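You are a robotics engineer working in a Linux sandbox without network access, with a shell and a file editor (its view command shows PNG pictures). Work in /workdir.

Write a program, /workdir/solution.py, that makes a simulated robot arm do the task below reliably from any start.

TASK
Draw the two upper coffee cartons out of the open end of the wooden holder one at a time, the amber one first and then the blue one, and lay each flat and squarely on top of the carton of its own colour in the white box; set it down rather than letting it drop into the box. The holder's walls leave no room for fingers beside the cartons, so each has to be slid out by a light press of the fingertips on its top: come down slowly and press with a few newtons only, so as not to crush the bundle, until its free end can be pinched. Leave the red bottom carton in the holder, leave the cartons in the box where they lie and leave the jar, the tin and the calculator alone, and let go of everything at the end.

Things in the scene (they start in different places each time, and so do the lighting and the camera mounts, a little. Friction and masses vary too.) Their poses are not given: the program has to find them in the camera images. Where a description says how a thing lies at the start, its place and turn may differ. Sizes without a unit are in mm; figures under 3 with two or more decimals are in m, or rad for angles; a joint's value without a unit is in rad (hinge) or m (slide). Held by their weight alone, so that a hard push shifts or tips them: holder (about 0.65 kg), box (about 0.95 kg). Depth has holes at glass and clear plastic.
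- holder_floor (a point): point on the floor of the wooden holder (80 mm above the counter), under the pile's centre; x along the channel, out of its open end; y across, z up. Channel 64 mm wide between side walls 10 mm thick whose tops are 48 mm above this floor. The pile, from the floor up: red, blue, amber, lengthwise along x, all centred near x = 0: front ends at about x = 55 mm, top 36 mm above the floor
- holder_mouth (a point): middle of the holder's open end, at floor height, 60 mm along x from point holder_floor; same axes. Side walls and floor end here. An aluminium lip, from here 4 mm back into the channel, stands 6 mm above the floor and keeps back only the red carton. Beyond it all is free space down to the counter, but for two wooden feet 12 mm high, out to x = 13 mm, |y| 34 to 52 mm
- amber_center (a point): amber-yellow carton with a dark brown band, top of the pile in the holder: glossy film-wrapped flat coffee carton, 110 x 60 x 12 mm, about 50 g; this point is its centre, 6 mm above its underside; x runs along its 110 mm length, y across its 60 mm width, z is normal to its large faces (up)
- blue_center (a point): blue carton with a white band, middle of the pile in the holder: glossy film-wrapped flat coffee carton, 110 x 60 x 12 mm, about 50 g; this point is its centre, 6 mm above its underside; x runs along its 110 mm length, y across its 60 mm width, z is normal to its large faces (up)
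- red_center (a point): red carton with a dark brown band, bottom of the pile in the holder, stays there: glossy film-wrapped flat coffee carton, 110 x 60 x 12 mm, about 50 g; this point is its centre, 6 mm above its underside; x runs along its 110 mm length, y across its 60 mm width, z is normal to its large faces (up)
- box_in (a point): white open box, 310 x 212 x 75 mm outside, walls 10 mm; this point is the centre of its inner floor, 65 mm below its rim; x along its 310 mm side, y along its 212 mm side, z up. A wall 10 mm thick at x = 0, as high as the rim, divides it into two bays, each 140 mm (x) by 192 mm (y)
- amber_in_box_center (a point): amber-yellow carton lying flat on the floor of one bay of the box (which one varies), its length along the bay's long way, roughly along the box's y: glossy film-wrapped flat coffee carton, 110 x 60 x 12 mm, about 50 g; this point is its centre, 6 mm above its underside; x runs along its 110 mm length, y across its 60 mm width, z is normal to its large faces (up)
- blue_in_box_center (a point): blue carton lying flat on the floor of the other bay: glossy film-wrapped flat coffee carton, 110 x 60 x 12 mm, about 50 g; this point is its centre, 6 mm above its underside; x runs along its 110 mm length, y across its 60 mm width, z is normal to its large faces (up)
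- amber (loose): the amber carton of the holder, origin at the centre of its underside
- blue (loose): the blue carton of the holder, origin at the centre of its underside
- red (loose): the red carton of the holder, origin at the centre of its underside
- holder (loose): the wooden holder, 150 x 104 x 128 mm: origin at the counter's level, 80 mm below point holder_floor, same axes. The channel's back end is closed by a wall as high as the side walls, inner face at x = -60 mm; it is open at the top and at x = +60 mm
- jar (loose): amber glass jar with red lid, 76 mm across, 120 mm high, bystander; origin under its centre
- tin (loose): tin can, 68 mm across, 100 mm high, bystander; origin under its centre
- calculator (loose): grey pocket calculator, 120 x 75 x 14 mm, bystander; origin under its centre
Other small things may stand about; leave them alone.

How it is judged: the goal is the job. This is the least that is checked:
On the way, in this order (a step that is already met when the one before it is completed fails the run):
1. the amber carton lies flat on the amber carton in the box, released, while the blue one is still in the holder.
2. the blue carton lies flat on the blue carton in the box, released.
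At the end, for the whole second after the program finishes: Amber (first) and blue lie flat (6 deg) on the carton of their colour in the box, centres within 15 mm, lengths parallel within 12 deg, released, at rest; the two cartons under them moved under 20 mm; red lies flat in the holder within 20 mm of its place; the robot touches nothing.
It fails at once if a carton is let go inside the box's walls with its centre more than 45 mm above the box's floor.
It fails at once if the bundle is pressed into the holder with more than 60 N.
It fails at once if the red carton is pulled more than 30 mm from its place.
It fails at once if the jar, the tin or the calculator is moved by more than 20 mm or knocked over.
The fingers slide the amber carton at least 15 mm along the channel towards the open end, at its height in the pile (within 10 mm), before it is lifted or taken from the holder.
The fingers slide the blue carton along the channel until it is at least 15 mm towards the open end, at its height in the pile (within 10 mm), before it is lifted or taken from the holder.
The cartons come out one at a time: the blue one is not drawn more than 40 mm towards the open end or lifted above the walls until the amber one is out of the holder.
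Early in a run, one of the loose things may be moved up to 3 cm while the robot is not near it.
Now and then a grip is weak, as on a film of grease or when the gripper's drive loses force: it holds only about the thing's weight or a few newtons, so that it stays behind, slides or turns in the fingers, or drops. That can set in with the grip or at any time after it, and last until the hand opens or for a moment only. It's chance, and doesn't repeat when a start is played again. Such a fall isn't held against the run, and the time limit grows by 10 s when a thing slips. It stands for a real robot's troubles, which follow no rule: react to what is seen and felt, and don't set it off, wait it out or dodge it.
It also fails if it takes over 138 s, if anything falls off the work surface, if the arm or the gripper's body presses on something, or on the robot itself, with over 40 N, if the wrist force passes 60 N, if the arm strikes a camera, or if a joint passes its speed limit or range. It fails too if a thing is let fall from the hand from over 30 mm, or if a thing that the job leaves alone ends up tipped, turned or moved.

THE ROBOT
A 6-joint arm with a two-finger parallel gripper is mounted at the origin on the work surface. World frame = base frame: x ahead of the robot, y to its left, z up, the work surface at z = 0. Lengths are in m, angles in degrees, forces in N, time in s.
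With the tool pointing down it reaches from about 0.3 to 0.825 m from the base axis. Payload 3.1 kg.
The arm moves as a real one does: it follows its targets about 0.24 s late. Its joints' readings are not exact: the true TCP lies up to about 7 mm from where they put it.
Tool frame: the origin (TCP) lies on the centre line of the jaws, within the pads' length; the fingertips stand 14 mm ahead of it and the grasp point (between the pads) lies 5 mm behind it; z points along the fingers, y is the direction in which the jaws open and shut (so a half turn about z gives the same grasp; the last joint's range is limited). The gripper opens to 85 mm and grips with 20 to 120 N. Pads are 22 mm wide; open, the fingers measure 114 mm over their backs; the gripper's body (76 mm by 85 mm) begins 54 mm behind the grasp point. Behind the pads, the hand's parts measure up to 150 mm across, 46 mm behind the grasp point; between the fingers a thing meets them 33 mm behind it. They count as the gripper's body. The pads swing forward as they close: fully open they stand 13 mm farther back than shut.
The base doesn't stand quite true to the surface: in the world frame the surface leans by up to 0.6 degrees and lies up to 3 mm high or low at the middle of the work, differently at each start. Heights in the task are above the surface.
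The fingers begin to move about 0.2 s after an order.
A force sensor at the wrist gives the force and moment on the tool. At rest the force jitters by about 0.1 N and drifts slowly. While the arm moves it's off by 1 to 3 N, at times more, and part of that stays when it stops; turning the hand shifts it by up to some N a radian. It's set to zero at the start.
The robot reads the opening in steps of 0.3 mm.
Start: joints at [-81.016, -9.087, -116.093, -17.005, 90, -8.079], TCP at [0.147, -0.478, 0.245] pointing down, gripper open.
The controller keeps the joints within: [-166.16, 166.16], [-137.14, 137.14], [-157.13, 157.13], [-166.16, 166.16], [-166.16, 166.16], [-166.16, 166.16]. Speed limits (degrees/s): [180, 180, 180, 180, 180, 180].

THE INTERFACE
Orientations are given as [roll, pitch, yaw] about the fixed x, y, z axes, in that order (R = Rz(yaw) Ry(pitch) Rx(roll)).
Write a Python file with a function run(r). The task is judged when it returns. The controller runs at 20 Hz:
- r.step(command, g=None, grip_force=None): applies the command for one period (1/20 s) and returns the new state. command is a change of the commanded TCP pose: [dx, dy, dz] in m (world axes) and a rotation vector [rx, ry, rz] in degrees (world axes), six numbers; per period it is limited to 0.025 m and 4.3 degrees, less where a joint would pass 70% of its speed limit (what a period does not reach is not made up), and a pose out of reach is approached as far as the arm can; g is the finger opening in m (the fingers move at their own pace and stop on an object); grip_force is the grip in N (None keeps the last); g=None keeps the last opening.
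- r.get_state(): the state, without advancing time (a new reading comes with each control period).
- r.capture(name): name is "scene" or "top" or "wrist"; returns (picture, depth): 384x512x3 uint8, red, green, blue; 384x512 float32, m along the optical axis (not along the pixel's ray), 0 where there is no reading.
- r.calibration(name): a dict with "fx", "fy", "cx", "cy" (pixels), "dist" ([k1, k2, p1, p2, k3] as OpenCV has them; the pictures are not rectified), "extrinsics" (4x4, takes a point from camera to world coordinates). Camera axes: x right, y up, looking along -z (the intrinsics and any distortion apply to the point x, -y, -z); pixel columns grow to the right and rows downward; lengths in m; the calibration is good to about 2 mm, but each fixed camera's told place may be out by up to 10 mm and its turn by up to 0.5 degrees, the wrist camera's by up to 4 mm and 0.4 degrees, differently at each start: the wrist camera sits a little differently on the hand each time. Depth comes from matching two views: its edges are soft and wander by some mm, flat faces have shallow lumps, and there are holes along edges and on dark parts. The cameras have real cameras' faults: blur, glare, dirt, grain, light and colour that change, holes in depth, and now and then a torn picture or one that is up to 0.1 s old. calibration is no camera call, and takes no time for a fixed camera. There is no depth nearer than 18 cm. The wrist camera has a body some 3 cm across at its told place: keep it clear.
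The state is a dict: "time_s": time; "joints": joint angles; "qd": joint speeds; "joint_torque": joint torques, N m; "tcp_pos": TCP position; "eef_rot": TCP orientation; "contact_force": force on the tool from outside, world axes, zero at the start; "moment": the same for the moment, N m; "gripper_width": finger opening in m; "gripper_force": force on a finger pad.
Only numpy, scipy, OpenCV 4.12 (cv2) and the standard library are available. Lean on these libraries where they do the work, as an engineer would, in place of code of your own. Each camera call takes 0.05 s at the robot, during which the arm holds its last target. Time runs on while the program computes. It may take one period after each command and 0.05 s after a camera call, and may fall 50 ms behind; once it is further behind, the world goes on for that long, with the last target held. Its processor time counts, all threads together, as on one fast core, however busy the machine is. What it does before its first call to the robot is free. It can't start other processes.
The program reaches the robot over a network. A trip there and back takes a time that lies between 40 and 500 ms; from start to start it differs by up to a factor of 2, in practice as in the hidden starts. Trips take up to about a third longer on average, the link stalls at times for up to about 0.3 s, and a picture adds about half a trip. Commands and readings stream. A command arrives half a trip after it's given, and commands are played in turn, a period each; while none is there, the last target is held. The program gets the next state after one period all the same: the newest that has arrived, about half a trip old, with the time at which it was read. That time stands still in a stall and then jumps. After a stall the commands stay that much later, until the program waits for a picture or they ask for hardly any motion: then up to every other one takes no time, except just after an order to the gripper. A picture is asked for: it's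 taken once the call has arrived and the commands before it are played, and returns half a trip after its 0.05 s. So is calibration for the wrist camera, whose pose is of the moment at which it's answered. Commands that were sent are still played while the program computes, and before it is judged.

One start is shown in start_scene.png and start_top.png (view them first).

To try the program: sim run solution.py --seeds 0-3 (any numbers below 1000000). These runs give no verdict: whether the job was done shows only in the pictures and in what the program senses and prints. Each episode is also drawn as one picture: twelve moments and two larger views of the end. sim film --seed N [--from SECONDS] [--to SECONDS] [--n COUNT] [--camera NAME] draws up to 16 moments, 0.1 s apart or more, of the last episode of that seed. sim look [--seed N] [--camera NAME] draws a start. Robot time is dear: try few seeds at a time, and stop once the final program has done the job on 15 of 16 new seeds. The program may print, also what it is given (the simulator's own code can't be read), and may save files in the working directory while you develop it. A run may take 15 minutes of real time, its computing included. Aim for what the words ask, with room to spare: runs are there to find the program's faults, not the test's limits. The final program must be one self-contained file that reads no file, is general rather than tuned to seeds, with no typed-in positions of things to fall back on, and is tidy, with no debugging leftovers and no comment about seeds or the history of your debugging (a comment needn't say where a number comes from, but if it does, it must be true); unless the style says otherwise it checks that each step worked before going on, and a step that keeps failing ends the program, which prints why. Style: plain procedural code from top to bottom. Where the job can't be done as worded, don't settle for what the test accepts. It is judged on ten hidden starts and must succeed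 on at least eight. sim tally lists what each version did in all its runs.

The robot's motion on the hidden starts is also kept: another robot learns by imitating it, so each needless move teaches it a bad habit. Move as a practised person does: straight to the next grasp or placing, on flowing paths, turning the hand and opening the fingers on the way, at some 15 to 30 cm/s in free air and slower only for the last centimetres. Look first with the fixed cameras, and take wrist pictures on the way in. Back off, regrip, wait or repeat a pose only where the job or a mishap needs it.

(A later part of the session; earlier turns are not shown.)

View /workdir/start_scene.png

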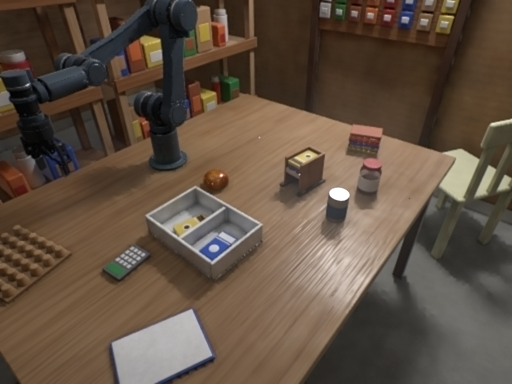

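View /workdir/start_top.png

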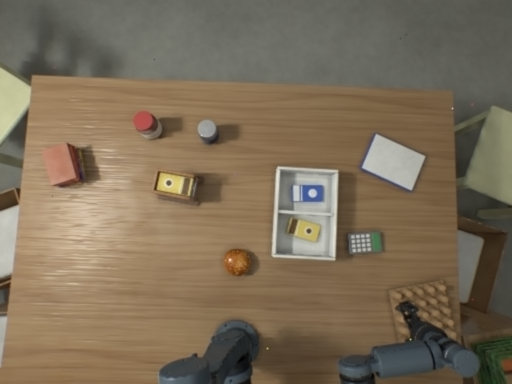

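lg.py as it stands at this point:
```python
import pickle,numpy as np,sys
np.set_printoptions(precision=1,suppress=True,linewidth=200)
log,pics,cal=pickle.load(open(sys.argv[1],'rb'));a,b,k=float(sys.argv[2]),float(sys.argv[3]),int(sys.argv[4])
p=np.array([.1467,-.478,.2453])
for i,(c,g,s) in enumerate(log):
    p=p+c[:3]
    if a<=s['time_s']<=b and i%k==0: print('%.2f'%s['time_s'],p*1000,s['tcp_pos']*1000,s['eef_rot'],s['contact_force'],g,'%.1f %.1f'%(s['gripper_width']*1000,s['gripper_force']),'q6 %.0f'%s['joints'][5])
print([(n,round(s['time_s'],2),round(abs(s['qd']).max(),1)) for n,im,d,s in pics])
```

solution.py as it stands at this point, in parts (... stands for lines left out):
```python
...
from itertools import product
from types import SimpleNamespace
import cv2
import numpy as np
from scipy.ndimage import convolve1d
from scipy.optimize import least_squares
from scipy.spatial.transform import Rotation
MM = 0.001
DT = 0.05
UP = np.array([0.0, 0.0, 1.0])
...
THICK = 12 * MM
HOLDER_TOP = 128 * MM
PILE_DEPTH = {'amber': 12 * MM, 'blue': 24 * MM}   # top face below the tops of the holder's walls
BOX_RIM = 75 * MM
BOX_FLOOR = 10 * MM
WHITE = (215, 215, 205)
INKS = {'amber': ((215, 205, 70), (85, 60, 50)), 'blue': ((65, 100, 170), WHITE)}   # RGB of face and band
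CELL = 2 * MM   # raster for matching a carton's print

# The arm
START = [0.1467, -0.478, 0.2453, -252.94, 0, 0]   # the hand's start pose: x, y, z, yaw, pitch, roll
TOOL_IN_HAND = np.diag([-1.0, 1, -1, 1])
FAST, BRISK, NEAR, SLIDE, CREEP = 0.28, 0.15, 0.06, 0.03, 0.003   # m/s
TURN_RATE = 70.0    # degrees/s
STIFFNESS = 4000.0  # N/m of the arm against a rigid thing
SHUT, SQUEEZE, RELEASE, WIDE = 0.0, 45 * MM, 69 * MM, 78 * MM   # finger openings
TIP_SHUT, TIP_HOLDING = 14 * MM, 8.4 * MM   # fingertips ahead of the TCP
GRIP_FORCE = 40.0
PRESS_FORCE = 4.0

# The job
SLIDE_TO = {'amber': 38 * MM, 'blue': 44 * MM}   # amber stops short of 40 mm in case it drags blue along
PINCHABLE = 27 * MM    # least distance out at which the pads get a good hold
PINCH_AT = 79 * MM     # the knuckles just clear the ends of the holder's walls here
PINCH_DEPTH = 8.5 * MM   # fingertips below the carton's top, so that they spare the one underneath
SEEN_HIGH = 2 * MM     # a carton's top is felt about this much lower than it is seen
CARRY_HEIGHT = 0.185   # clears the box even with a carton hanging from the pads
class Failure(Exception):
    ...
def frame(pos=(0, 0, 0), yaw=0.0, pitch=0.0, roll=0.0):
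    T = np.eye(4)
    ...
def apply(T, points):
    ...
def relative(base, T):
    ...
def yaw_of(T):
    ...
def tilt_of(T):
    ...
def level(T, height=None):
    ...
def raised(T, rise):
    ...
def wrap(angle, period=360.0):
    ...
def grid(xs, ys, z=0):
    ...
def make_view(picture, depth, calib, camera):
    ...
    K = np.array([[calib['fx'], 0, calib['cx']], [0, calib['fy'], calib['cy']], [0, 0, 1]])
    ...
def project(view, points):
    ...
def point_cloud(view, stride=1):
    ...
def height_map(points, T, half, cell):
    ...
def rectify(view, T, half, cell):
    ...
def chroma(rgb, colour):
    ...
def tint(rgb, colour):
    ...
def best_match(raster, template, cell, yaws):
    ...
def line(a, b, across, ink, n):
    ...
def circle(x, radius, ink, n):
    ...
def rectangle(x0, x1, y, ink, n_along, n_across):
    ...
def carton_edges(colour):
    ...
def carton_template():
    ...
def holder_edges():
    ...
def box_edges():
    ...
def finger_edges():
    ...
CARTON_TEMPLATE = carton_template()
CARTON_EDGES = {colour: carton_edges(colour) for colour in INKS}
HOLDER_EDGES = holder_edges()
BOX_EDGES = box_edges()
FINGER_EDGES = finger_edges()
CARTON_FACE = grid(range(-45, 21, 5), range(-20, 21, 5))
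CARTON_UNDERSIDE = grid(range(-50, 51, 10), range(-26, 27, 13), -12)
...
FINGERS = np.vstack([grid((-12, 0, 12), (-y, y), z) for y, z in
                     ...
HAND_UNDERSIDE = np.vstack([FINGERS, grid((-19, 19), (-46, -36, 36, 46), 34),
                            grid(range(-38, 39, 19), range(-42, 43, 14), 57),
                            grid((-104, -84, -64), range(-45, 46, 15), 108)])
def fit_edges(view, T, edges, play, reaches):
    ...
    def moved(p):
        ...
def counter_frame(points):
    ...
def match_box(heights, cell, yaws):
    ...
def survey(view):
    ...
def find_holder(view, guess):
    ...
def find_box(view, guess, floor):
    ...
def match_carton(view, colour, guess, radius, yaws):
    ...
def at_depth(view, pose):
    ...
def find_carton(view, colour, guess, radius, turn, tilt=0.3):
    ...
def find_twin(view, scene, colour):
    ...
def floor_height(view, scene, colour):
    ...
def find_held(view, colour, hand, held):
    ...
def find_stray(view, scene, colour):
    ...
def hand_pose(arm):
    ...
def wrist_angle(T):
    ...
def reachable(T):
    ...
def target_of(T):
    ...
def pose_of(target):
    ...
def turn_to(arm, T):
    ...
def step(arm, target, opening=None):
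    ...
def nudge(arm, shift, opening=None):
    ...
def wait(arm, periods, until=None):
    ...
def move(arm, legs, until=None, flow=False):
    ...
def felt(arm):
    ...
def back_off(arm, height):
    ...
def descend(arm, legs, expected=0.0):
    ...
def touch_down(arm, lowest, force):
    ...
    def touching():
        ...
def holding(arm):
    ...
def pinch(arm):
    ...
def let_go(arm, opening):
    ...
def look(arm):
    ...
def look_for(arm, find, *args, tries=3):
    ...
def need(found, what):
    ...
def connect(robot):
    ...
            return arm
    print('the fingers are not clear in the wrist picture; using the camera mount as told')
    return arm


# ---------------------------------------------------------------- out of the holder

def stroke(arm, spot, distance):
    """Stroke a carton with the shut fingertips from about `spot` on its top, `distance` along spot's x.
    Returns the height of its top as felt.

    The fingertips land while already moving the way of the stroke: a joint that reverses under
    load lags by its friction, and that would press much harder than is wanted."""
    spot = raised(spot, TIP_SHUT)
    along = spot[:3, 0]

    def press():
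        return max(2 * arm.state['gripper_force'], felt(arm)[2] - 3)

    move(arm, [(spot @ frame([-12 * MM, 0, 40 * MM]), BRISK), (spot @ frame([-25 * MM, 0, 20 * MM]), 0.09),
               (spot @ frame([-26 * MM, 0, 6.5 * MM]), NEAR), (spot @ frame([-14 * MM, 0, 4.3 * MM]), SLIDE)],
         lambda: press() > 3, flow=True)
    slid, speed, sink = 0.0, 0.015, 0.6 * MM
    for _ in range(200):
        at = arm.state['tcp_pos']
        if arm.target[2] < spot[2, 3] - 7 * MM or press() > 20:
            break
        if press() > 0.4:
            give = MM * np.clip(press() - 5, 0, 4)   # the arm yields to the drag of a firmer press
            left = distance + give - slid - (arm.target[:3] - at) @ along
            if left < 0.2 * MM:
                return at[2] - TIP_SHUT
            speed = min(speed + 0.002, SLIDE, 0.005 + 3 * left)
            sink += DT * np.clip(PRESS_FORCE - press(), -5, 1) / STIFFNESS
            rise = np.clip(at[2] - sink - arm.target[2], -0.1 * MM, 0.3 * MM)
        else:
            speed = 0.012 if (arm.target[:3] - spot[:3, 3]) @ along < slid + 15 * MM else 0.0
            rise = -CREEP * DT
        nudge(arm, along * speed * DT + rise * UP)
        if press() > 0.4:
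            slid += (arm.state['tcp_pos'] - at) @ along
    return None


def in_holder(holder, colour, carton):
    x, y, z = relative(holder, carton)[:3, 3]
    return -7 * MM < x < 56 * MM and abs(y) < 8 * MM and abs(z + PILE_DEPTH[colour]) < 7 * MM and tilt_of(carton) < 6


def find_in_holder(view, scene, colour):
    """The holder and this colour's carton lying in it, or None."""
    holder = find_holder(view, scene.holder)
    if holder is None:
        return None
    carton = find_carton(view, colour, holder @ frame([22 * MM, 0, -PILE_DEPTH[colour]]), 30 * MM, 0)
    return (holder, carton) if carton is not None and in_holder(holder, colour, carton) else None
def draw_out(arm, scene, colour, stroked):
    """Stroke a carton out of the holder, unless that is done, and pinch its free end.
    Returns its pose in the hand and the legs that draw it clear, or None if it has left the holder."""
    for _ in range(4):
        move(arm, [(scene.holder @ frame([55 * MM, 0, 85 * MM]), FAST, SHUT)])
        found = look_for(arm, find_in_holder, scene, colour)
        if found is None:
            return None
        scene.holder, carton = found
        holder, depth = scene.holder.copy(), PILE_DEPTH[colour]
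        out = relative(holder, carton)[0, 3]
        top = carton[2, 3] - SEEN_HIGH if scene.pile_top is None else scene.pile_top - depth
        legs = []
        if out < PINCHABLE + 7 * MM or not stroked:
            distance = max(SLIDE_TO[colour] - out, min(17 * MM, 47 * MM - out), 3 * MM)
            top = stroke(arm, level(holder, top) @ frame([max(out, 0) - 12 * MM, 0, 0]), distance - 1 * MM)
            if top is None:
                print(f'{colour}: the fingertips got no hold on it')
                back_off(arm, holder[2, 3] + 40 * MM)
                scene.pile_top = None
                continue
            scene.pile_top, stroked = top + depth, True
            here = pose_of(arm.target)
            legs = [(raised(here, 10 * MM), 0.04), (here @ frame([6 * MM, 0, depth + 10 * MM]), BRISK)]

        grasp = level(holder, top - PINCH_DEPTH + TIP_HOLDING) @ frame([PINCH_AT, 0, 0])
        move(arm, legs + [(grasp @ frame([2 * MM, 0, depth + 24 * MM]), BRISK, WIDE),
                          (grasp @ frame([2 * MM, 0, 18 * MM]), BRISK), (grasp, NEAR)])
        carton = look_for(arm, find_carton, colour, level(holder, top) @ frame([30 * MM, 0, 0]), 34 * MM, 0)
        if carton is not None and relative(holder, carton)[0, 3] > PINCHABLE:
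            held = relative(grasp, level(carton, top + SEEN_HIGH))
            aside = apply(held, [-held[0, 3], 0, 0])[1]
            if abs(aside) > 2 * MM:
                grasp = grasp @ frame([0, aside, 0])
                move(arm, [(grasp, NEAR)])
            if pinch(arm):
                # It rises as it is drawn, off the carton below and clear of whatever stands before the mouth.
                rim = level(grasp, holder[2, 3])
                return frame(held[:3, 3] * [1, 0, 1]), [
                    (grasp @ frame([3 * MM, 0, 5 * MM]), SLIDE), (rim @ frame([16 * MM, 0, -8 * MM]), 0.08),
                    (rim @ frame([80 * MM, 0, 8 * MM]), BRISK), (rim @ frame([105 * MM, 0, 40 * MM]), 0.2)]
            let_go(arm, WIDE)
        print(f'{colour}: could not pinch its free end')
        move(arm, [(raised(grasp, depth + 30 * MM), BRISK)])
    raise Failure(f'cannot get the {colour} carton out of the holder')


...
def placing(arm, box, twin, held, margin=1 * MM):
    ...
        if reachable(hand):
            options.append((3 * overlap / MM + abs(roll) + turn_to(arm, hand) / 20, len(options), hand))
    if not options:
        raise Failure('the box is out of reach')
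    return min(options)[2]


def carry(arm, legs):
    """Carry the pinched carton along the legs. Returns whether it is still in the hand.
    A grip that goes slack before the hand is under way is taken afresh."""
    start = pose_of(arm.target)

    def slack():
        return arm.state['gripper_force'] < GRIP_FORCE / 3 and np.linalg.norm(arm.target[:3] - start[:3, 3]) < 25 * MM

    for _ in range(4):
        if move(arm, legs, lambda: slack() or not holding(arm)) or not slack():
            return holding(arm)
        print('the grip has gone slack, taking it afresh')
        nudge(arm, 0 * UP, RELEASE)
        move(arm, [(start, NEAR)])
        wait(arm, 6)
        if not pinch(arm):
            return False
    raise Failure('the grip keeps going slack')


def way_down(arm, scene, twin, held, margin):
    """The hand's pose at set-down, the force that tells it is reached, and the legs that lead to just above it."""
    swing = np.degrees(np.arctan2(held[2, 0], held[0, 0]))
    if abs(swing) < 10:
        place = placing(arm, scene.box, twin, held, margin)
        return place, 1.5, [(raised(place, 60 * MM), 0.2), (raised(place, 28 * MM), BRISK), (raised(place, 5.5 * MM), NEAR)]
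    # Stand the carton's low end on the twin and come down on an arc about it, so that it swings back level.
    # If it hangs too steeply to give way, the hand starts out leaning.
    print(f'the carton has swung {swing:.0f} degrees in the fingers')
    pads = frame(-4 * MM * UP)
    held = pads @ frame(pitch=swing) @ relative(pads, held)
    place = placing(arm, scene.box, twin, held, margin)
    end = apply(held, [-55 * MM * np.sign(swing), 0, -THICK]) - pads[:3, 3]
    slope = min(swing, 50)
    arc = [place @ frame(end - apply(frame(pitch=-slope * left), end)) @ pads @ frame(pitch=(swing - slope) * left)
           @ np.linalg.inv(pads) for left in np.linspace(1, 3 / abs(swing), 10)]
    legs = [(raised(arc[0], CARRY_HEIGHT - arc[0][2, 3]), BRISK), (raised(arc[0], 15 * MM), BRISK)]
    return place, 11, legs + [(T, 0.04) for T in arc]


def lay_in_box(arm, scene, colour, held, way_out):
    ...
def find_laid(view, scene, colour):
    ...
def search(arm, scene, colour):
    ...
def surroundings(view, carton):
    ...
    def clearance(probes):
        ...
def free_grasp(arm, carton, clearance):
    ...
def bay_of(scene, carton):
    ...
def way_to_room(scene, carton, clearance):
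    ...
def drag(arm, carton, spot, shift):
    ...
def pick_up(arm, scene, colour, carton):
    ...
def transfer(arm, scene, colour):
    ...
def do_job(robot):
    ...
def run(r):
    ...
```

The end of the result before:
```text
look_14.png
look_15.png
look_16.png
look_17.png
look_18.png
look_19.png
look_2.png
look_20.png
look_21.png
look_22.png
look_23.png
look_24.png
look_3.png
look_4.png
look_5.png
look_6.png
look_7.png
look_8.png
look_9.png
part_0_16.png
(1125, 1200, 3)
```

```bash
cd /workdir && sim film --seed 101 --from 37 --to 43 --n 16 --camera wrist
```

```text
picture: /workdir/pics/part_1_101.png
```

View /workdir/pics/part_1_101.png

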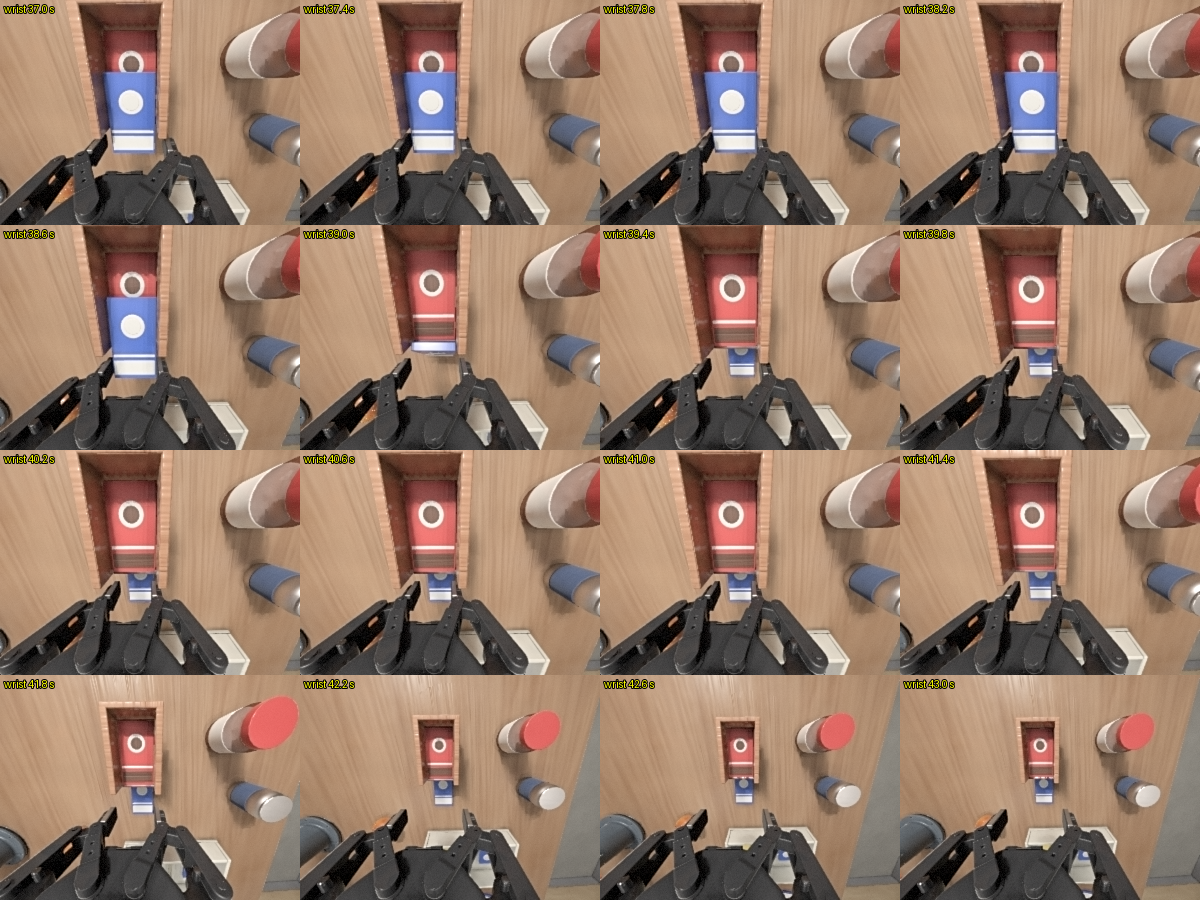

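```bash
cd /workdir && cat > e.py <<'EOF'
exec(open('ed.py').read())
between("def carry(arm, legs):","def way_down",'''def carry(arm, legs):
    """Carry the pinched carton along the legs. Returns whether it is still in the hand.
    A grip that goes slack as the carton leaves its resting place is taken afresh there."""
    start = pose_of(arm.target)

    def slack():
        leaving = start[2, 3] < CARRY_HEIGHT - 20 * MM and np.linalg.norm(arm.target[:3] - start[:3, 3]) < 25 * MM
        return leaving and arm.state['gripper_force'] < GRIP_FORCE / 3

    for _ in range(4):
        if move(arm, legs, lambda: slack() or not holding(arm)) or not slack():
            return holding(arm)
        print('the grip has gone slack, taking it afresh')
        wait(arm, 14, lambda: np.linalg.norm(arm.state['tcp_pos'] - arm.target[:3]) < 1 * MM)
        if holding(arm):   # the carton has come along, and is put back before the fingers open
            descend(arm, [(start, NEAR)])
            wait(arm, 3)
        let_go(arm, RELEASE)
        move(arm, [(start, NEAR)])
        wait(arm, 10, lambda: arm.state['gripper_width'] > RELEASE - 2 * MM)
        if not pinch(arm):
            return False
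    raise Failure('the grip keeps going slack')


''')
save()
EOF
python3 e.py
cat > hook2.py <<'EOF'

# first grip: fake a slack reading while the carton comes along; second grip: carton really stays behind
HK=dict(n=0,k=0,p=None)
_step=Spy.step
def _s(s,c,g=None,f=None):
    if g==SQUEEZE: HK['n']+=1; HK['k']=0; HK['z']=0
    if g is not None and g!=SQUEEZE: HK['k']=-999
    HK['z']=HK.get('z',0)+c[2]
    if HK['k']>=0 and HK['z']>(0.015 if HK['n']==1 else 0.001): HK['k']+=1
    if HK['n']==3 and HK['k']==1: st=s.r.step(c,0.066,20)
    elif HK['n']==3 and HK['k']==8: st=s.r.step(c,SQUEEZE,40)
    else: st=_step(s,c,g,f)
    if HK['n']==1 and HK['k']>0: st=dict(st,gripper_force=2.0)
    return st
Spy.step=_s
EOF
cat solution.py harness.py hook2.py > dev.py; sim run dev.py --seeds 60-61 | grep -v -E "printed"; sim tally | tail -2
```

```text
seed 60: ran (47.84 s, 0.18 s of it while the program computed)
  peaks (forces smoothed over 0.04 s; joint_speed as a share of its limit): {'wrist_N': 12.4, 'joint_speed': 0.3}
    6.7 find_in_holder <[436.9  80.4 125.9] -77.1 t0.0> <[  0.7   0.  -11.2] -0.2 t0.1>
    11.9 stroke dz 0.3 F [0 0 0 0 0 0 0 0 0 0 0 0 0 0 0 0 0 1 3 5 7 8 8 8 8 8 8]
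    15.6 draw_out <[-40.8  -0.    2.1] 0.0 t0.0>
    18.7 find_held <[-39.1   0.2   1.8] -0.0 t0.8>
    18.7 way_down <[ 364.5 -301.5   30.3] -99.7 t0.8>
    22.5 touch_down 1.1 [-0.6  0.4  2.6]
    24.9 find_laid <[-1.8 -1.5 17.3] 0.1 t0.1>
    27.4 find_in_holder <[433.7  79.1 126. ] -77.0 t0.0> <[ -0.2  -0.1 -22.6] -0.3 t0.1>
    33.1 stroke dz 0.0 F [ 0  0  0  0  0  0  0  0  0  0  0  0  0  0  0  0  0  0  2  3  6  8  9  8  8  8  8  8  8 10]
    36.8 draw_out <[-35.7  -0.    2.1] 0.0 t0.0>
    39.9 find_held <[-34.    0.1   0.8] 0.2 t0.6>
    39.9 way_down <[ 519.  -321.6   30.4] -97.7 t0.6>
    43.9 touch_down 0.6 [-0.3  0.3  2.2]
    46.3 find_laid <[-0.7 -2.3  9.7] 0.4 t1.4>
    done: both cartons lie on their twins
    saved /workdir/data/r22052469.pkl
seed 61: ran (56.55 s, 0.1 s of it while the program computed)
  peaks (forces smoothed over 0.04 s; joint_speed as a share of its limit): {'wrist_N': 17.59, 'joint_speed': 0.2}
    7.0 find_in_holder <[644.7 255.8 122. ] -72.0 t0.0> <[  0.6   0.5 -10.5] -0.2 t0.1>
    12.1 stroke dz 0.6 F [ 0  0  0  0  0  0  0  0  0  0  0  0  0  0  0  0  0  2  4  5  6  7  8 10 11 12 13]
    15.6 draw_out <[-37.7  -0.    2.1] 0.0 t0.0>
    the grip has gone slack, taking it afresh
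    the grip has gone slack, taking it afresh
    the grip has gone slack, taking it afresh
    27.8 find_held <[-37.    0.4   1.3] -0.0 t0.9>
    27.8 way_down <[ 632.4 -288.6   27.6] -92.4 t0.9>
    31.5 touch_down 1.1 [-1.  -0.   2.8]
    33.9 find_laid <[-1.7 -0.7 16.3] -0.2 t0.6>
    36.9 find_in_holder <[643.9 254.3 121.5] -72.4 t0.0> <[ -0.6   1.1 -21. ] -0.1 t0.0>
    42.4 stroke dz -0.0 F [ 0  0  0  0  0  0  0  0  0  0  0  0  0  0  0  0  0  0  2  4  6  7  7  8 10 12 12 14 16]
    45.5 draw_out <[-32.1  -0.    2.1] 0.0 t0.0>
    49.0 find_held <[-32.5  -0.4   1.5] 1.4 t0.8>
    49.0 way_down <[ 493.5 -236.4   27.7] -103.0 t1.3>
    52.8 touch_down 1.0 [-0.   0.2  2.2]
    55.1 find_laid <[-0.9 -0.9 12.9] 0.3 t1.3>
    done: both cartons lie on their twins
    WEAK 63 [(16.0, 13, 60), (16.6, 13, 60), (17.2, 13, 60), (19.6, 2, 60), (20.2, 1, 60), (22.7, 0, 66)]
    saved /workdir/data/r22055378.pkl
seed 60 drawn, picture: /workdir/pics/film_67_60.png
seed 61 drawn, picture: /workdir/pics/film_67_61.png
2 run
version 14, dev.py: 2 runs, on seeds 60-61; peak wrist force 18 N, highest fall 0 mm, largest shift of a thing to be left alone 1 mm
The program as it stands hasn't run.
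```

```bash
cd /workdir && python3 lg.py data/r22055378.pkl 39.8 43.2 1 | cut -c1-150; python3 lg.py data/r22055378.pkl 15 26 4 | cut -c1-150
```

```text
39.82 [640.  266.7 112.2] [638.2 272.6 114.6] [-180.    -0.   107.6] [-3.7 -2.7 -0.2] 0.0 0.0 0.0 q6 -90
39.86 [640.2 266.1 112.1] [638.3 272.1 114.5] [-180.    -0.   107.6] [-3.3 -2.8 -0.4] 0.0 0.0 0.0 q6 -90
39.92 [640.3 265.5 111.9] [638.5 271.4 114.3] [180.   -0.  107.6] [-3.8 -2.9 -0.4] 0.0 0.0 0.0 q6 -90
39.97 [640.5 265.  111.8] [638.7 270.8 114.2] [180.   -0.  107.6] [-3.8 -2.4 -0. ] 0.0 0.0 0.0 q6 -90
40.02 [640.7 264.4 111.6] [638.9 270.3 114. ] [-180.    -0.   107.6] [-3.2 -2.7  0.3] 0.0 0.0 0.0 q6 -90
40.07 [640.9 263.8 111.5] [639.1 269.7 113.9] [-180.    -0.   107.6] [-3.8 -2.2 -0.2] 0.0 0.0 0.0 q6 -91
40.12 [641.1 263.2 111.3] [639.3 269.  113.7] [-180.    -0.   107.6] [-3.5 -2.3 -0. ] 0.0 0.0 0.0 q6 -91
40.17 [641.2 262.7 111.2] [639.4 268.6 113.6] [-180.    -0.   107.6] [-3.9 -2.4 -0.3] 0.0 0.0 0.0 q6 -91
40.23 [641.4 262.1 111. ] [639.6 267.9 113.4] [-180.    -0.   107.6] [-3.7 -2.1 -0.4] 0.0 0.0 0.0 q6 -91
40.25 [641.6 261.5 110.9] [639.7 267.6 113.3] [-180.    -0.   107.6] [-3.5 -2.2 -0.3] 0.0 0.0 0.0 q6 -91
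40.31 [641.8 261.  110.7] [639.9 267.  113.2] [180.   -0.  107.6] [-3.6 -2.2 -0.1] 0.0 0.0 0.0 q6 -91
40.36 [642.  260.4 110.6] [640.1 266.4 113. ] [180.    0.  107.6] [-3.5 -2.6  0.1] 0.0 0.0 0.0 q6 -91
40.42 [642.1 259.8 110.4] [640.3 265.8 112.8] [-180.     0.   107.6] [-3.6 -2.4 -0.1] 0.0 0.0 0.0 q6 -91
40.47 [642.3 259.2 110.3] [640.5 265.2 112.7] [180.   -0.  107.6] [-3.2 -2.5 -0.2] 0.0 0.0 0.0 q6 -91
40.52 [642.5 258.7 110.1] [640.7 264.6 112.5] [-180.    -0.   107.6] [-3.4 -2.5 -0.2] 0.0 0.0 0.0 q6 -91
40.54 [642.7 258.1 110. ] [640.8 264.3 112.5] [-180.     0.   107.6] [-3.8 -2.2 -0.5] 0.0 0.0 0.0 q6 -91
40.59 [642.9 257.5 109.8] [640.9 263.8 112.3] [-180.     0.   107.6] [-3.6 -2.1 -0.2] 0.0 0.0 0.0 q6 -91
40.65 [643.1 256.9 109.7] [641.2 263.3 112.3] [180.   -0.  107.6] [-3.7 -2.2 -0.2] 0.0 0.0 0.0 q6 -91
40.72 [643.2 256.4 109.5] [641.4 262.8 112.2] [180.   -0.1 107.6] [-3.9 -2.1  1.1] 0.0 0.0 0.8 q6 -91
40.77 [643.4 255.7 109.8] [641.7 262.2 112.2] [179.9  -0.1 107.6] [-3.7 -2.1  1.4] 0.0 0.0 0.6 q6 -91
40.82 [643.7 254.9 110.1] [641.9 261.8 112.2] [179.9  -0.1 107.6] [-3.7 -2.1  1.7] 0.0 0.0 0.9 q6 -91
40.86 [644.  254.1 110.4] [642.1 261.3 112.2] [179.9  -0.1 107.6] [-4.  -1.7  1.9] 0.0 0.0 1.2 q6 -91
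40.89 [644.3 253.1 110.7] [642.3 260.9 112.2] [179.9  -0.  107.6] [-4.3 -1.7  2.5] 0.0 0.0 1.4 q6 -91
40.97 [644.6 252.1 110.8] [642.6 260.1 112.2] [179.9  -0.  107.6] [-4.3 -1.7  3.5] 0.0 0.0 1.8 q6 -91
41.01 [645.  250.9 110.8] [642.8 259.7 112.2] [179.9  -0.  107.6] [-4.5 -1.5  4.1] 0.0 0.0 2.2 q6 -91
41.07 [645.3 249.7 110.8] [643.1 259.1 112.2] [179.8  -0.  107.6] [-4.5 -0.9  4.6] 0.0 0.0 2.6 q6 -91
41.12 [645.8 248.4 110.8] [643.4 258.6 112.2] [179.8  -0.  107.6] [-4.7 -0.9  5.5] 0.0 0.0 3.0 q6 -92
41.15 [646.2 246.9 110.8] [643.5 258.3 112.2] [179.8  -0.  107.6] [-4.4 -1.1  5.6] 0.0 0.0 3.0 q6 -92
41.19 [646.7 245.5 110.9] [643.7 257.8 112.2] [179.8  -0.1 107.6] [-4.5 -0.5  6.3] 0.0 0.0 3.1 q6 -92
41.27 [647.1 244.1 110.9] [644.  256.9 112.2] [179.8  -0.1 107.6] [-4.3 -0.4  6.3] 0.0 0.0 3.3 q6 -92
41.33 [647.6 242.6 110.9] [644.3 256.1 112.2] [179.8  -0.1 107.6] [-4.4 -0.5  6.5] 0.0 0.0 3.4 q6 -92
41.37 [648.  241.2 111. ] [644.6 255.5 112.2] [179.8  -0.1 107.6] [-4.4 -0.9  6.7] 0.0 0.0 3.5 q6 -92
41.40 [648.5 239.8 111. ] [644.8 255.  112.2] [179.8  -0.1 107.6] [-4.4 -0.8  6.9] 0.0 0.0 3.5 q6 -92
41.47 [648.9 238.4 111. ] [645.2 253.8 112.2] [179.8  -0.1 107.6] [-4.8 -0.5  7.5] 0.0 0.0 3.7 q6 -92
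41.52 [649.4 236.9 111. ] [645.6 252.8 112.2] [179.8  -0.1 107.6] [-4.8 -0.1  7.8] 0.0 0.0 4.0 q6 -92
41.58 [649.8 235.5 111.1] [646.  251.6 112.2] [179.8  -0.1 107.6] [-4.2  0.4  8.2] 0.0 0.0 4.2 q6 -92
41.61 [650.3 234.1 111.1] [646.3 250.8 112.2] [179.8  -0.1 107.6] [-4.8  0.4  8.6] 0.0 0.0 4.4 q6 -92
41.67 [650.7 232.6 111.2] [646.8 249.5 112.2] [179.8  -0.1 107.6] [-4.4  0.9  9.4] 0.0 0.0 4.7 q6 -92
41.72 [651.2 231.2 111.3] [647.2 248.2 112.1] [179.8  -0.1 107.6] [-5.   0.4  9.5] 0.0 0.0 5.0 q6 -93
41.77 [651.7 229.8 111.3] [647.7 247.  112.1] [179.8  -0.1 107.7] [-4.6  1.  10.5] 0.0 0.0 5.2 q6 -93
41.82 [652.1 228.3 111.4] [648.2 245.7 112.1] [179.8  -0.1 107.7] [-4.8  0.5 11.1] 0.0 0.0 5.5 q6 -93
41.88 [652.6 226.9 111.4] [648.7 244.1 112.1] [179.8  -0.1 107.7] [-5.1  0.4 11.7] 0.0 0.0 5.8 q6 -93
41.92 [653.  225.5 111.5] [649.1 243.  112.1] [179.8  -0.1 107.7] [-4.2  0.5 11.8] 0.0 0.0 6.0 q6 -93
41.97 [653.4 224.2 111.6] [649.6 241.7 112.1] [179.8  -0.1 107.7] [-4.9  1.1 12.8] 0.0 0.0 6.2 q6 -93
42.02 [653.8 223.1 111.6] [650.1 240.3 112.1] [179.8  -0.1 107.7] [-5.2  0.9 12.1] 0.0 0.0 5.9 q6 -93
42.07 [654.1 222.2 111.7] [650.6 239.  112.1] [179.8  -0.1 107.7] [-6.1  1.7 12.8] 0.0 0.0 6.4 q6 -93
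42.12 [654.3 221.4 111.7] [651.  237.6 112.1] [179.8  -0.1 107.7] [-6.1  1.1 13.2] 0.0 0.0 6.7 q6 -93
42.17 [654.5 220.7 111.8] [651.5 236.2 112.1] [179.8  -0.1 107.7] [-6.8  1.4 14.4] 0.0 0.0 7.2 q6 -94
42.22 [654.7 220.1 111.8] [651.9 235.2 112.1] [179.8  -0.1 107.7] [-7.2  1.2 14.5] 0.0 0.0 7.5 q6 -94
42.27 [654.9 219.6 111.9] [652.3 234.  112.1] [179.8  -0.1 107.7] [-7.9  1.8 16.3] 0.0 0.0 7.9 q6 -94
42.31 [655.  219.2 111.9] [652.6 233.  112.1] [179.8  -0.1 107.7] [-9.   1.8 16.9] 0.0 0.0 8.2 q6 -94
42.38 [655.1 218.8 112. ] [653.2 231.1 112.1] [179.8  -0.1 107.8] [-6.9  1.4 14.3] 0.0 0.0 7.4 q6 -94
42.42 [655.2 218.5 112.1] [653.7 229.7 112.1] [179.8  -0.1 107.7] [-7.   1.6 14.3] 0.0 0.0 7.3 q6 -94
42.47 [655.2 218.5 112.1] [654.1 228.3 112.1] [179.8  -0.1 107.7] [-6.7  1.6 14.5] 0.0 0.0 7.3 q6 -94
42.52 [655.2 218.5 112.3] [654.5 227.1 112.1] [179.8  -0.1 107.7] [-6.5  1.3 14.8] 0.0 0.0 7.2 q6 -94
42.56 [655.2 218.5 112.7] [654.8 226.1 112.1] [179.8  -0.1 107.7] [-6.6  1.3 14.6] 0.0 0.0 7.1 q6 -95
42.61 [655.2 218.5 113.5] [655.1 225.  112.1] [179.8  -0.1 107.7] [-6.4  1.2 14. ] 0.0 0.0 7.0 q6 -95
42.67 [655.2 218.5 114.7] [655.5 224.  112.1] [179.8  -0.1 107.7] [-5.8  1.6 13.9] 0.0 0.0 6.9 q6 -95
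42.70 [655.2 218.5 116.4] [655.6 223.4 112.1] [179.8  -0.1 107.7] [-6.   1.3 14. ] 0.0 0.0 6.8 q6 -95
42.74 [655.3 218.4 118.7] [655.8 222.8 112.1] [179.8  -0.1 107.7] [-5.4  1.1 13.2] 0.0 0.0 6.7 q6 -95
42.81 [655.4 218.  121.8] [656.1 222.  112.1] [179.8  -0.1 107.7] [-5.6  1.1 13.1] 0.0 0.0 6.6 q6 -95
42.84 [655.6 217.2 125.8] [656.2 221.6 112.1] [179.8  -0.1 107.7] [-5.8  1.2 12.9] 0.0 0.0 6.5 q6 -95
42.85 [656.1 215.8 130.5] [656.2 221.5 112.1] [179.8  -0.1 107.7] [-5.5  1.1 12.9] 0.0 0.0 6.5 q6 -95
42.96 [656.8 213.5 135.2] [656.5 220.7 112.1] [179.8  -0.1 107.7] [-5.1  1.1 11.9] 0.0 0.0 6.1 q6 -95
43.02 [657.9 210.  139.5] [656.6 220.3 112.1] [179.8  -0.1 107.7] [-4.3  0.6 11.2] 0.0 0.0 5.5 q6 -95
43.08 [659.4 205.4 142.6] [656.6 220.  112.1] [179.8  -0.1 107.7] [-3.7  0.3  9.1] 0.078 0.0 4.6 q6 -95
43.11 [661.1 199.8 144.4] [656.6 219.7 112.1] [179.8  -0.  107.6] [-4.1 -0.   7.4] 0.078 0.0 3.8 q6 -95
43.14 [663.  193.9 144.6] [656.6 219.5 112.2] [179.8  -0.  107.6] [-3.  -0.2  6.4] 0.078 0.0 3.2 q6 -95
43.20 [664.8 188.3 143.4] [656.2 218.9 112.2] [179.9  -0.  107.6] [-2.5 -0.9  5.3] 0.078 0.0 2.8 q6 -95
[('wrist', 0.7, np.float64(0.1)), ('top', 1.2, np.float64(0.1)), ('wrist', 3.91, np.float64(1.2)), ('wrist', 6.98, np.float64(0.9)), ('wrist', 14.42, 
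15.12 [666.2 179.8 110. ] [667.6 180.6 108.1] [-179.8   -0.   108. ] [-3.3 -2.7  0.2] 0.045 78.1 0.0 q6 -99
15.31 [666.2 179.8 110. ] [666.  179.8 105.9] [-179.7   -0.   108. ] [-3.6 -2.5  0. ] 0.045 78.1 0.0 q6 -99
15.52 [666.2 179.8 110. ] [666.1 179.7 108.3] [-179.9   -0.   108. ] [-3.4 -2.6 -0.2] 0.045 67.7 0.0 q6 -99
15.70 [666.2 179.7 110.1] [666.1 179.8 109.2] [-179.9   -0.   108. ] [-3.6 -2.6 -1. ] 0.045 58.7 45.9 q6 -99
15.92 [666.8 177.8 112.5] [666.3 179.8 110. ] [-180.   -0.  108.] [-3.7 -2.4 -0.7] 0.045 59.5 13.9 q6 -99
16.12 [667.3 176.4 113.3] [666.  179.7 109.8] [-180.   -0.  108.] [-3.1 -2.3 -0.6] 0.045 59.5 13.0 q6 -99
16.32 [667.3 176.4 113.3] [666.3 179.5 110.7] [180.   0. 108.] [-3.4 -2.8 -0.7] 0.045 59.5 13.0 q6 -99
16.51 [667.3 176.4 113.3] [666.7 177.4 112. ] [179.9  -0.  108. ] [-3.2 -2.2 -0.1] 0.045 59.5 12.9 q6 -99
16.73 [667.3 176.4 113.2] [666.1 177.1 111.9] [-179.9   -0.2  107.9] [-2.  -2.  -0.5] 0.045 59.5 12.9 q6 -99
16.85 [666.7 178.2 111.6] [666.  177.1 111.8] [-179.9   -0.2  107.9] [-2.8 -1.9 -0.3] 0.045 59.5 12.9 q6 -99
17.10 [666.2 179.7 110. ] [666.7 176.8 112.7] [-179.9   -0.1  108. ] [-3.9 -2.5 -0.4] 0.045 59.5 12.8 q6 -99
17.32 [666.2 179.8 110. ] [667.1 176.6 113. ] [-180.   -0.  108.] [-3.7 -2.5 -0.7] 0.045 59.5 12.8 q6 -99
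17.52 [666.2 179.8 110. ] [667.1 176.5 113.1] [-180.   -0.  108.] [-3.8 -2.5 -0.7] 0.069 59.5 12.8 q6 -99
17.72 [666.2 179.8 110. ] [667.8 176.8 113.8] [179.8   0.  107.9] [-3.5 -2.7 -0.4] 0.069 59.5 12.7 q6 -99
17.92 [666.2 179.8 110. ] [668.  178.8 114.4] [179.6   0.1 107.9] [-3.8 -2.6  0. ] 0.069 64.4 0.0 q6 -99
18.11 [666.2 179.8 110. ] [667.6 179.7 112.7] [179.8   0.  108. ] [-3.7 -2.4 -0.4] 0.069 69.1 0.0 q6 -99
18.32 [666.2 179.8 110. ] [667.  179.9 111.3] [179.9   0.  108. ] [-3.7 -2.9  0. ] 0.045 69.1 0.0 q6 -99
18.51 [666.2 179.8 110. ] [666.4 179.8 110.3] [180.   0. 108.] [-3.6 -2.6  0.1] 0.045 69.1 0.0 q6 -99
18.72 [666.2 179.8 110. ] [666.4 179.7 110.2] [180.   0. 108.] [-4.9 -3.3  5.7] 0.045 58.7 43.2 q6 -99
18.88 [666.4 179.2 110.9] [666.6 179.8 110.6] [179.9   0.  108. ] [-3.5 -2.7  1.9] 0.045 58.7 44.0 q6 -99
19.12 [666.8 177.8 112.5] [666.5 179.9 110.3] [179.9  -0.  108. ] [-3.5 -2.5  0. ] 0.045 60.1 1.7 q6 -99
19.32 [666.8 177.8 112.5] [666.4 179.9 110.3] [179.9  -0.  108. ] [-3.7 -2.5 -0. ] 0.045 60.1 1.5 q6 -99
19.52 [666.8 177.8 112.5] [666.5 179.9 110.3] [179.9  -0.  108. ] [-3.6 -2.5 -0. ] 0.045 60.1 1.5 q6 -99
19.72 [666.8 177.8 112.5] [665.7 179.6 109.5] [-179.8   -0.   108. ] [-3.4 -2.4  0.2] 0.045 60.1 1.5 q6 -99
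19.92 [666.6 178.6 111.5] [665.4 179.1 109.1] [-179.7   -0.   108.1] [-3.7 -2.3  0.1] 0.045 60.1 1.5 q6 -99
20.10 [666.2 179.7 110. ] [665.6 178.1 109.8] [-179.8   -0.   108. ] [-3.1 -2.4  0.2] 0.045 60.1 1.0 q6 -99
20.32 [666.2 179.8 110. ] [665.8 177.9 110.7] [-179.8   -0.   108. ] [-3.5 -2.4  0.1] 0.045 60.1 1.5 q6 -99
20.51 [666.2 179.8 110. ] [665.8 177.8 110.7] [-179.8   -0.   108. ] [-3.5 -2.4  0.2] 0.069 60.1 1.5 q6 -99
20.73 [666.2 179.8 110. ] [666.5 177.9 111.3] [-180.   -0.  108.] [-4.1 -2.6 -0.2] 0.069 60.1 1.5 q6 -99
20.91 [666.2 179.8 110. ] [666.8 178.2 111.6] [179.9   0.  107.9] [-3.9 -2.6 -0.2] 0.069 60.3 0.0 q6 -99
21.12 [666.2 179.8 110. ] [666.6 179.4 111.8] [179.9   0.  108. ] [-3.6 -2.5 -0.2] 0.069 69.1 0.0 q6 -99
21.31 [666.2 179.8 110. ] [666.6 179.8 111.8] [179.8   0.  108. ] [-3.7 -2.6 -0.1] 0.045 69.1 0.0 q6 -99
21.52 [666.2 179.8 110. ] [666.4 179.9 110.8] [179.9   0.  108. ] [-3.5 -2.4 -0.3] 0.045 69.1 0.0 q6 -99
21.72 [666.2 179.8 110. ] [666.3 179.8 110.3] [180.  -0. 108.] [-3.5 -2.5 -0.1] 0.045 67.7 0.0 q6 -99
21.93 [666.2 179.7 110.1] [666.5 179.6 110.5] [179.9   0.1 108. ] [-3.  -2.9  2.6] 0.045 58.7 44.4 q6 -99
22.18 [666.4 179.2 110.9] [666.4 179.6 110.2] [180.   0. 108.] [-3.5 -2.4  0.1] 0.045 59.8 5.5 q6 -99
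22.37 [666.4 179.2 110.9] [666.4 179.6 110.3] [180.    0.1 108. ] [-4.1 -4.1  1.8] 0.045 59.2 28.0 q6 -99
22.62 [666.4 179.2 110.9] [666.3 179.6 110. ] [-180.    0.  108.] [-3.5 -2.5 -0.4] 0.045 65.5 0.0 q6 -99
22.82 [666.4 179.2 110.9] [666.3 179.6 110.3] [180.   0. 108.] [-3.6 -2.6  0.7] 0.069 66.1 0.0 q6 -99
23.02 [666.4 179.2 110.9] [666.1 179.5 110.2] [-179.9    0.   108. ] [-3.1 -2.9  3.2] 0.069 58.7 45.4 q6 -99
23.21 [666.3 179.4 110.6] [666.1 179.5 110.2] [-179.9    0.   108. ] [-3.1 -2.3  1.9] 0.069 58.7 45.2 q6 -99
23.42 [666.  180.2 109.4] [665.8 179.4 109.8] [-179.8    0.   108. ] [-3.4 -2.3 -0.1] 0.069 69.1 0.0 q6 -99
23.62 [666.  180.3 109.3] [666.1 178.6 110.2] [-179.8    0.   108. ] [-3.7 -2.6 -0. ] 0.045 69.1 0.0 q6 -99
23.82 [666.  180.3 109.3] [666.1 178.6 110.4] [-179.9    0.   108. ] [-3.7 -2.4 -0.2] 0.045 69.1 0.0 q6 -99
24.02 [666.  180.3 109.3] [666.1 178.6 110.4] [-179.9    0.   108. ] [-3.7 -2.4 -0.1] 0.045 69.1 0.0 q6 -99
24.21 [666.  180.3 109.3] [666.9 178.7 111.5] [179.9   0.  108. ] [-3.7 -2.3  0.6] 0.045 58.7 43.8 q6 -99
24.43 [666.2 179.7 110.2] [667.  178.8 111.4] [179.9   0.  108. ] [-3.6 -2.5  1.1] 0.045 58.7 43.9 q6 -99
24.61 [667.8 174.9 113.2] [667.1 178.8 111.4] [179.9   0.  107.9] [-3.9 -2.5  0.7] 0.045 58.7 43.8 q6 -99
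24.82 [673.3 157.9 115.6] [667.1 178.8 111.5] [179.9   0.1 107.9] [-3.5 -2.5  0.5] 0.045 58.7 43.8 q6 -99
25.02 [681.9 131.5 122.1] [667.1 178.9 111.4] [179.9   0.1 107.9] [-3.6 -2.7  0.5] 0.045 58.7 43.8 q6 -99
25.23 [690.6 104.6 134. ] [667.4 174.  111.4] [-179.8   -0.2  108.2] [-0.8 -0.3 -0.4] 0.045 58.7 43.7 q6 -100
25.42 [695.3  74.7 156.1] [674.3 152.9 115.8] [-179.8   -0.2  108.1] [-4.5 -2.1 -1. ] 0.045 58.7 43.7 q6 -101
25.60 [688.7  25.4 164.7] [682.8 128.2 123.5] [-179.9   -0.1  108. ] [-3.6 -1.4 -1. ] 0.045 58.7 43.7 q6 -103
25.77 [678.9 -29.6 168.1] [690.2 104.9 136.1] [-179.9   -0.1  107.9] [-4.  -1.4 -0.2] 0.045 58.7 43.7 q6 -105
[('wrist', 0.7, np.float64(0.1)), ('top', 1.2, np.float64(0.1)), ('wrist', 3.91, np.float64(1.2)), ('wrist', 6.98, np.float64(0.9)), ('wrist', 14.42,
```

```bash
cd /workdir && cp solution.py v14.py && cat > e.py <<'EOF'
exec(open('ed.py').read())
between("def stroke(arm, spot, distance):","def in_holder",'''def stroke(arm, spot, distance):
    """Stroke a carton with the shut fingertips from about `spot` on its top, `distance` along spot's x.
    Returns the height of its top as felt.

    A joint that stops or reverses lags by its friction, which would press much harder than is wanted.
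    So the fingertips land already moving the way of the stroke, and where that way is across the
    arm's reach, the hand rolls a little as it goes, to keep the wrist moving towards the base."""
    along, origin = spot[:3, 0], spot[:3, 3] + TIP_SHUT * UP
    outward = origin[:2] @ spot[:2, :2] / np.hypot(*origin[:2])
    roll_rate = np.degrees(np.clip(outward[0] + 0.4, 0, 0.7) / WRIST_HEIGHT) * np.sign(outward[1])

    def hand(x, z):
        return spot @ frame([x, 0, z], roll=roll_rate * (x - distance / 2)) @ frame(TIP_SHUT * UP)

    def press():
        return max(2 * arm.state['gripper_force'], felt(arm)[2] - 3)

    move(arm, [(hand(-12 * MM, 40 * MM), BRISK), (hand(-25 * MM, 20 * MM), 0.09), (hand(-26 * MM, 6.5 * MM), NEAR),
               (hand(-14 * MM, 4.3 * MM), SLIDE)], lambda: press() > 3, flow=True)
    x, z = (arm.target[:3] - origin) @ along, arm.target[2] - origin[2]
    slid, speed, sink = 0.0, 0.015, 0.6 * MM
    for _ in range(200):
        at = arm.state['tcp_pos']
        if z < -7 * MM or press() > 20:
            break
        if press() > 0.4:
            give = MM * np.clip(press() - 5, 0, 4)   # the arm yields to the drag of a firmer press
            left = distance + give - slid - (arm.target[:3] - at) @ along
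            if left < 0.2 * MM:
                return at[2] - TIP_SHUT
            speed = min(speed + 0.002, SLIDE, 0.005 + 3 * left)
            sink += DT * np.clip(PRESS_FORCE - press(), -5, 1) / STIFFNESS
            z += np.clip(at[2] - sink - arm.target[2], -0.1 * MM, 0.3 * MM)
        else:
            speed = 0.012 if x < slid + 15 * MM else 0.0
            z -= CREEP * DT
        x += speed * DT
        step(arm, target_of(hand(x, z)))
        if press() > 0.4:
            slid += (arm.state['tcp_pos'] - at) @ along
    return None


''')
rep("            here = pose_of(arm.target)\n            legs","            here = level(pose_of(arm.target))\n            legs")
rep("SHUT, SQUEEZE, RELEASE","WRIST_HEIGHT = 0.3  # roughly, above the fingertips\nSHUT, SQUEEZE, RELEASE")
save()
EOF
python3 e.py; cat solution.py harness.py > dev.py; sim run dev.py --seeds 60-61 | grep -v -E "printed|drawn"
```

```text
seed 60: ran (47.48 s, 0.17 s of it while the program computed)
  peaks (forces smoothed over 0.04 s; joint_speed as a share of its limit): {'wrist_N': 16.16, 'joint_speed': 0.3}
    6.7 find_in_holder <[436.8  80.4 125.7] -77.1 t0.0> <[  0.7  -0.  -11.4] -0.1 t0.1>
    11.9 stroke dz 0.5 F [ 0  0  0  0  0  0  0  0  0  0  0  0  0  0  0  0  0  2  5  7  8  9 10 13 15 15 12]
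    15.5 draw_out <[-42.2  -0.    2.1] 0.0 t0.0>
    18.6 find_held <[-40.    0.3   1.9] -0.0 t0.9>
    18.6 way_down <[ 364.4 -302.4   30.1] -99.6 t0.9>
    22.3 touch_down 1.1 [-0.9  0.2  3. ]
    24.7 find_laid <[-1.6 -1.3 16.1] 0.2 t0.6>
    27.2 find_in_holder <[434.   78.8 125.6] -76.8 t0.0> <[ -0.4  -0.1 -22.5] -0.5 t0.1>
    32.7 stroke dz 0.1 F [ 0  0  0  0  0  0  0  0  0  0  0  0  0  0  0  0  0  0  2  4  7  8  8  9 10 10 11 10 10]
    36.5 draw_out <[-35.   -0.    2.1] 0.0 t0.0>
    39.6 find_held <[-33.2   0.2   1.1] 0.0 t0.6>
    39.6 way_down <[ 519.2 -320.6   30.2] -97.4 t0.6>
    43.5 touch_down 0.7 [-0.3  0.5  2.2]
    45.9 find_laid <[-0.6 -2.2 10.3] 0.4 t1.9>
    done: both cartons lie on their twins
    saved /workdir/data/r22074167.pkl
seed 61: ran (47.03 s, 0.14 s of it while the program computed)
  peaks (forces smoothed over 0.04 s; joint_speed as a share of its limit): {'wrist_N': 7.47, 'joint_speed': 0.19}
    7.0 find_in_holder <[644.7 255.8 121.9] -72.0 t0.0> <[  0.7   0.5 -10.5] -0.2 t0.1>
    11.4 stroke dz 0.7 F [0 0 0 0 0 0 0 0 0 0 0 0 2 3 3 3 3 4 5 5 5 5]
    15.0 draw_out <[-40.6  -0.    2.1] 0.0 t0.0>
    18.5 find_held <[-40.5   0.7   3.4] -0.5 t1.0>
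    18.5 way_down <[ 631.1 -293.2   25.6] -92.1 t1.0>
    22.3 touch_down 1.1 [-0.7 -0.1  2.1]
    24.6 find_laid <[-1.4 -0.8 16.6] -0.0 t1.2>
    27.5 find_in_holder <[644.4 256.3 121.7] -72.7 t0.0> <[ -0.8   1.1 -21. ] -0.1 t0.2>
    32.3 stroke dz 0.0 F [0 0 0 0 0 0 0 0 0 0 0 0 0 2 2 1 1 1 2 3 3 4 5 5]
    36.0 draw_out <[-34.3  -0.    2.1] 0.0 t0.0>
    39.5 find_held <[-34.    0.1   2.5] 0.4 t0.8>
    39.5 way_down <[ 493.7 -237.6   25.2] -101.9 t0.8>
    43.1 touch_down 1.3 [-0.4  0.5  2.1]
    45.5 find_laid <[-0.7 -1.3 13.5] 0.3 t1.2>
    done: both cartons lie on their twins
    saved /workdir/data/r22074152.pkl
2 run
```

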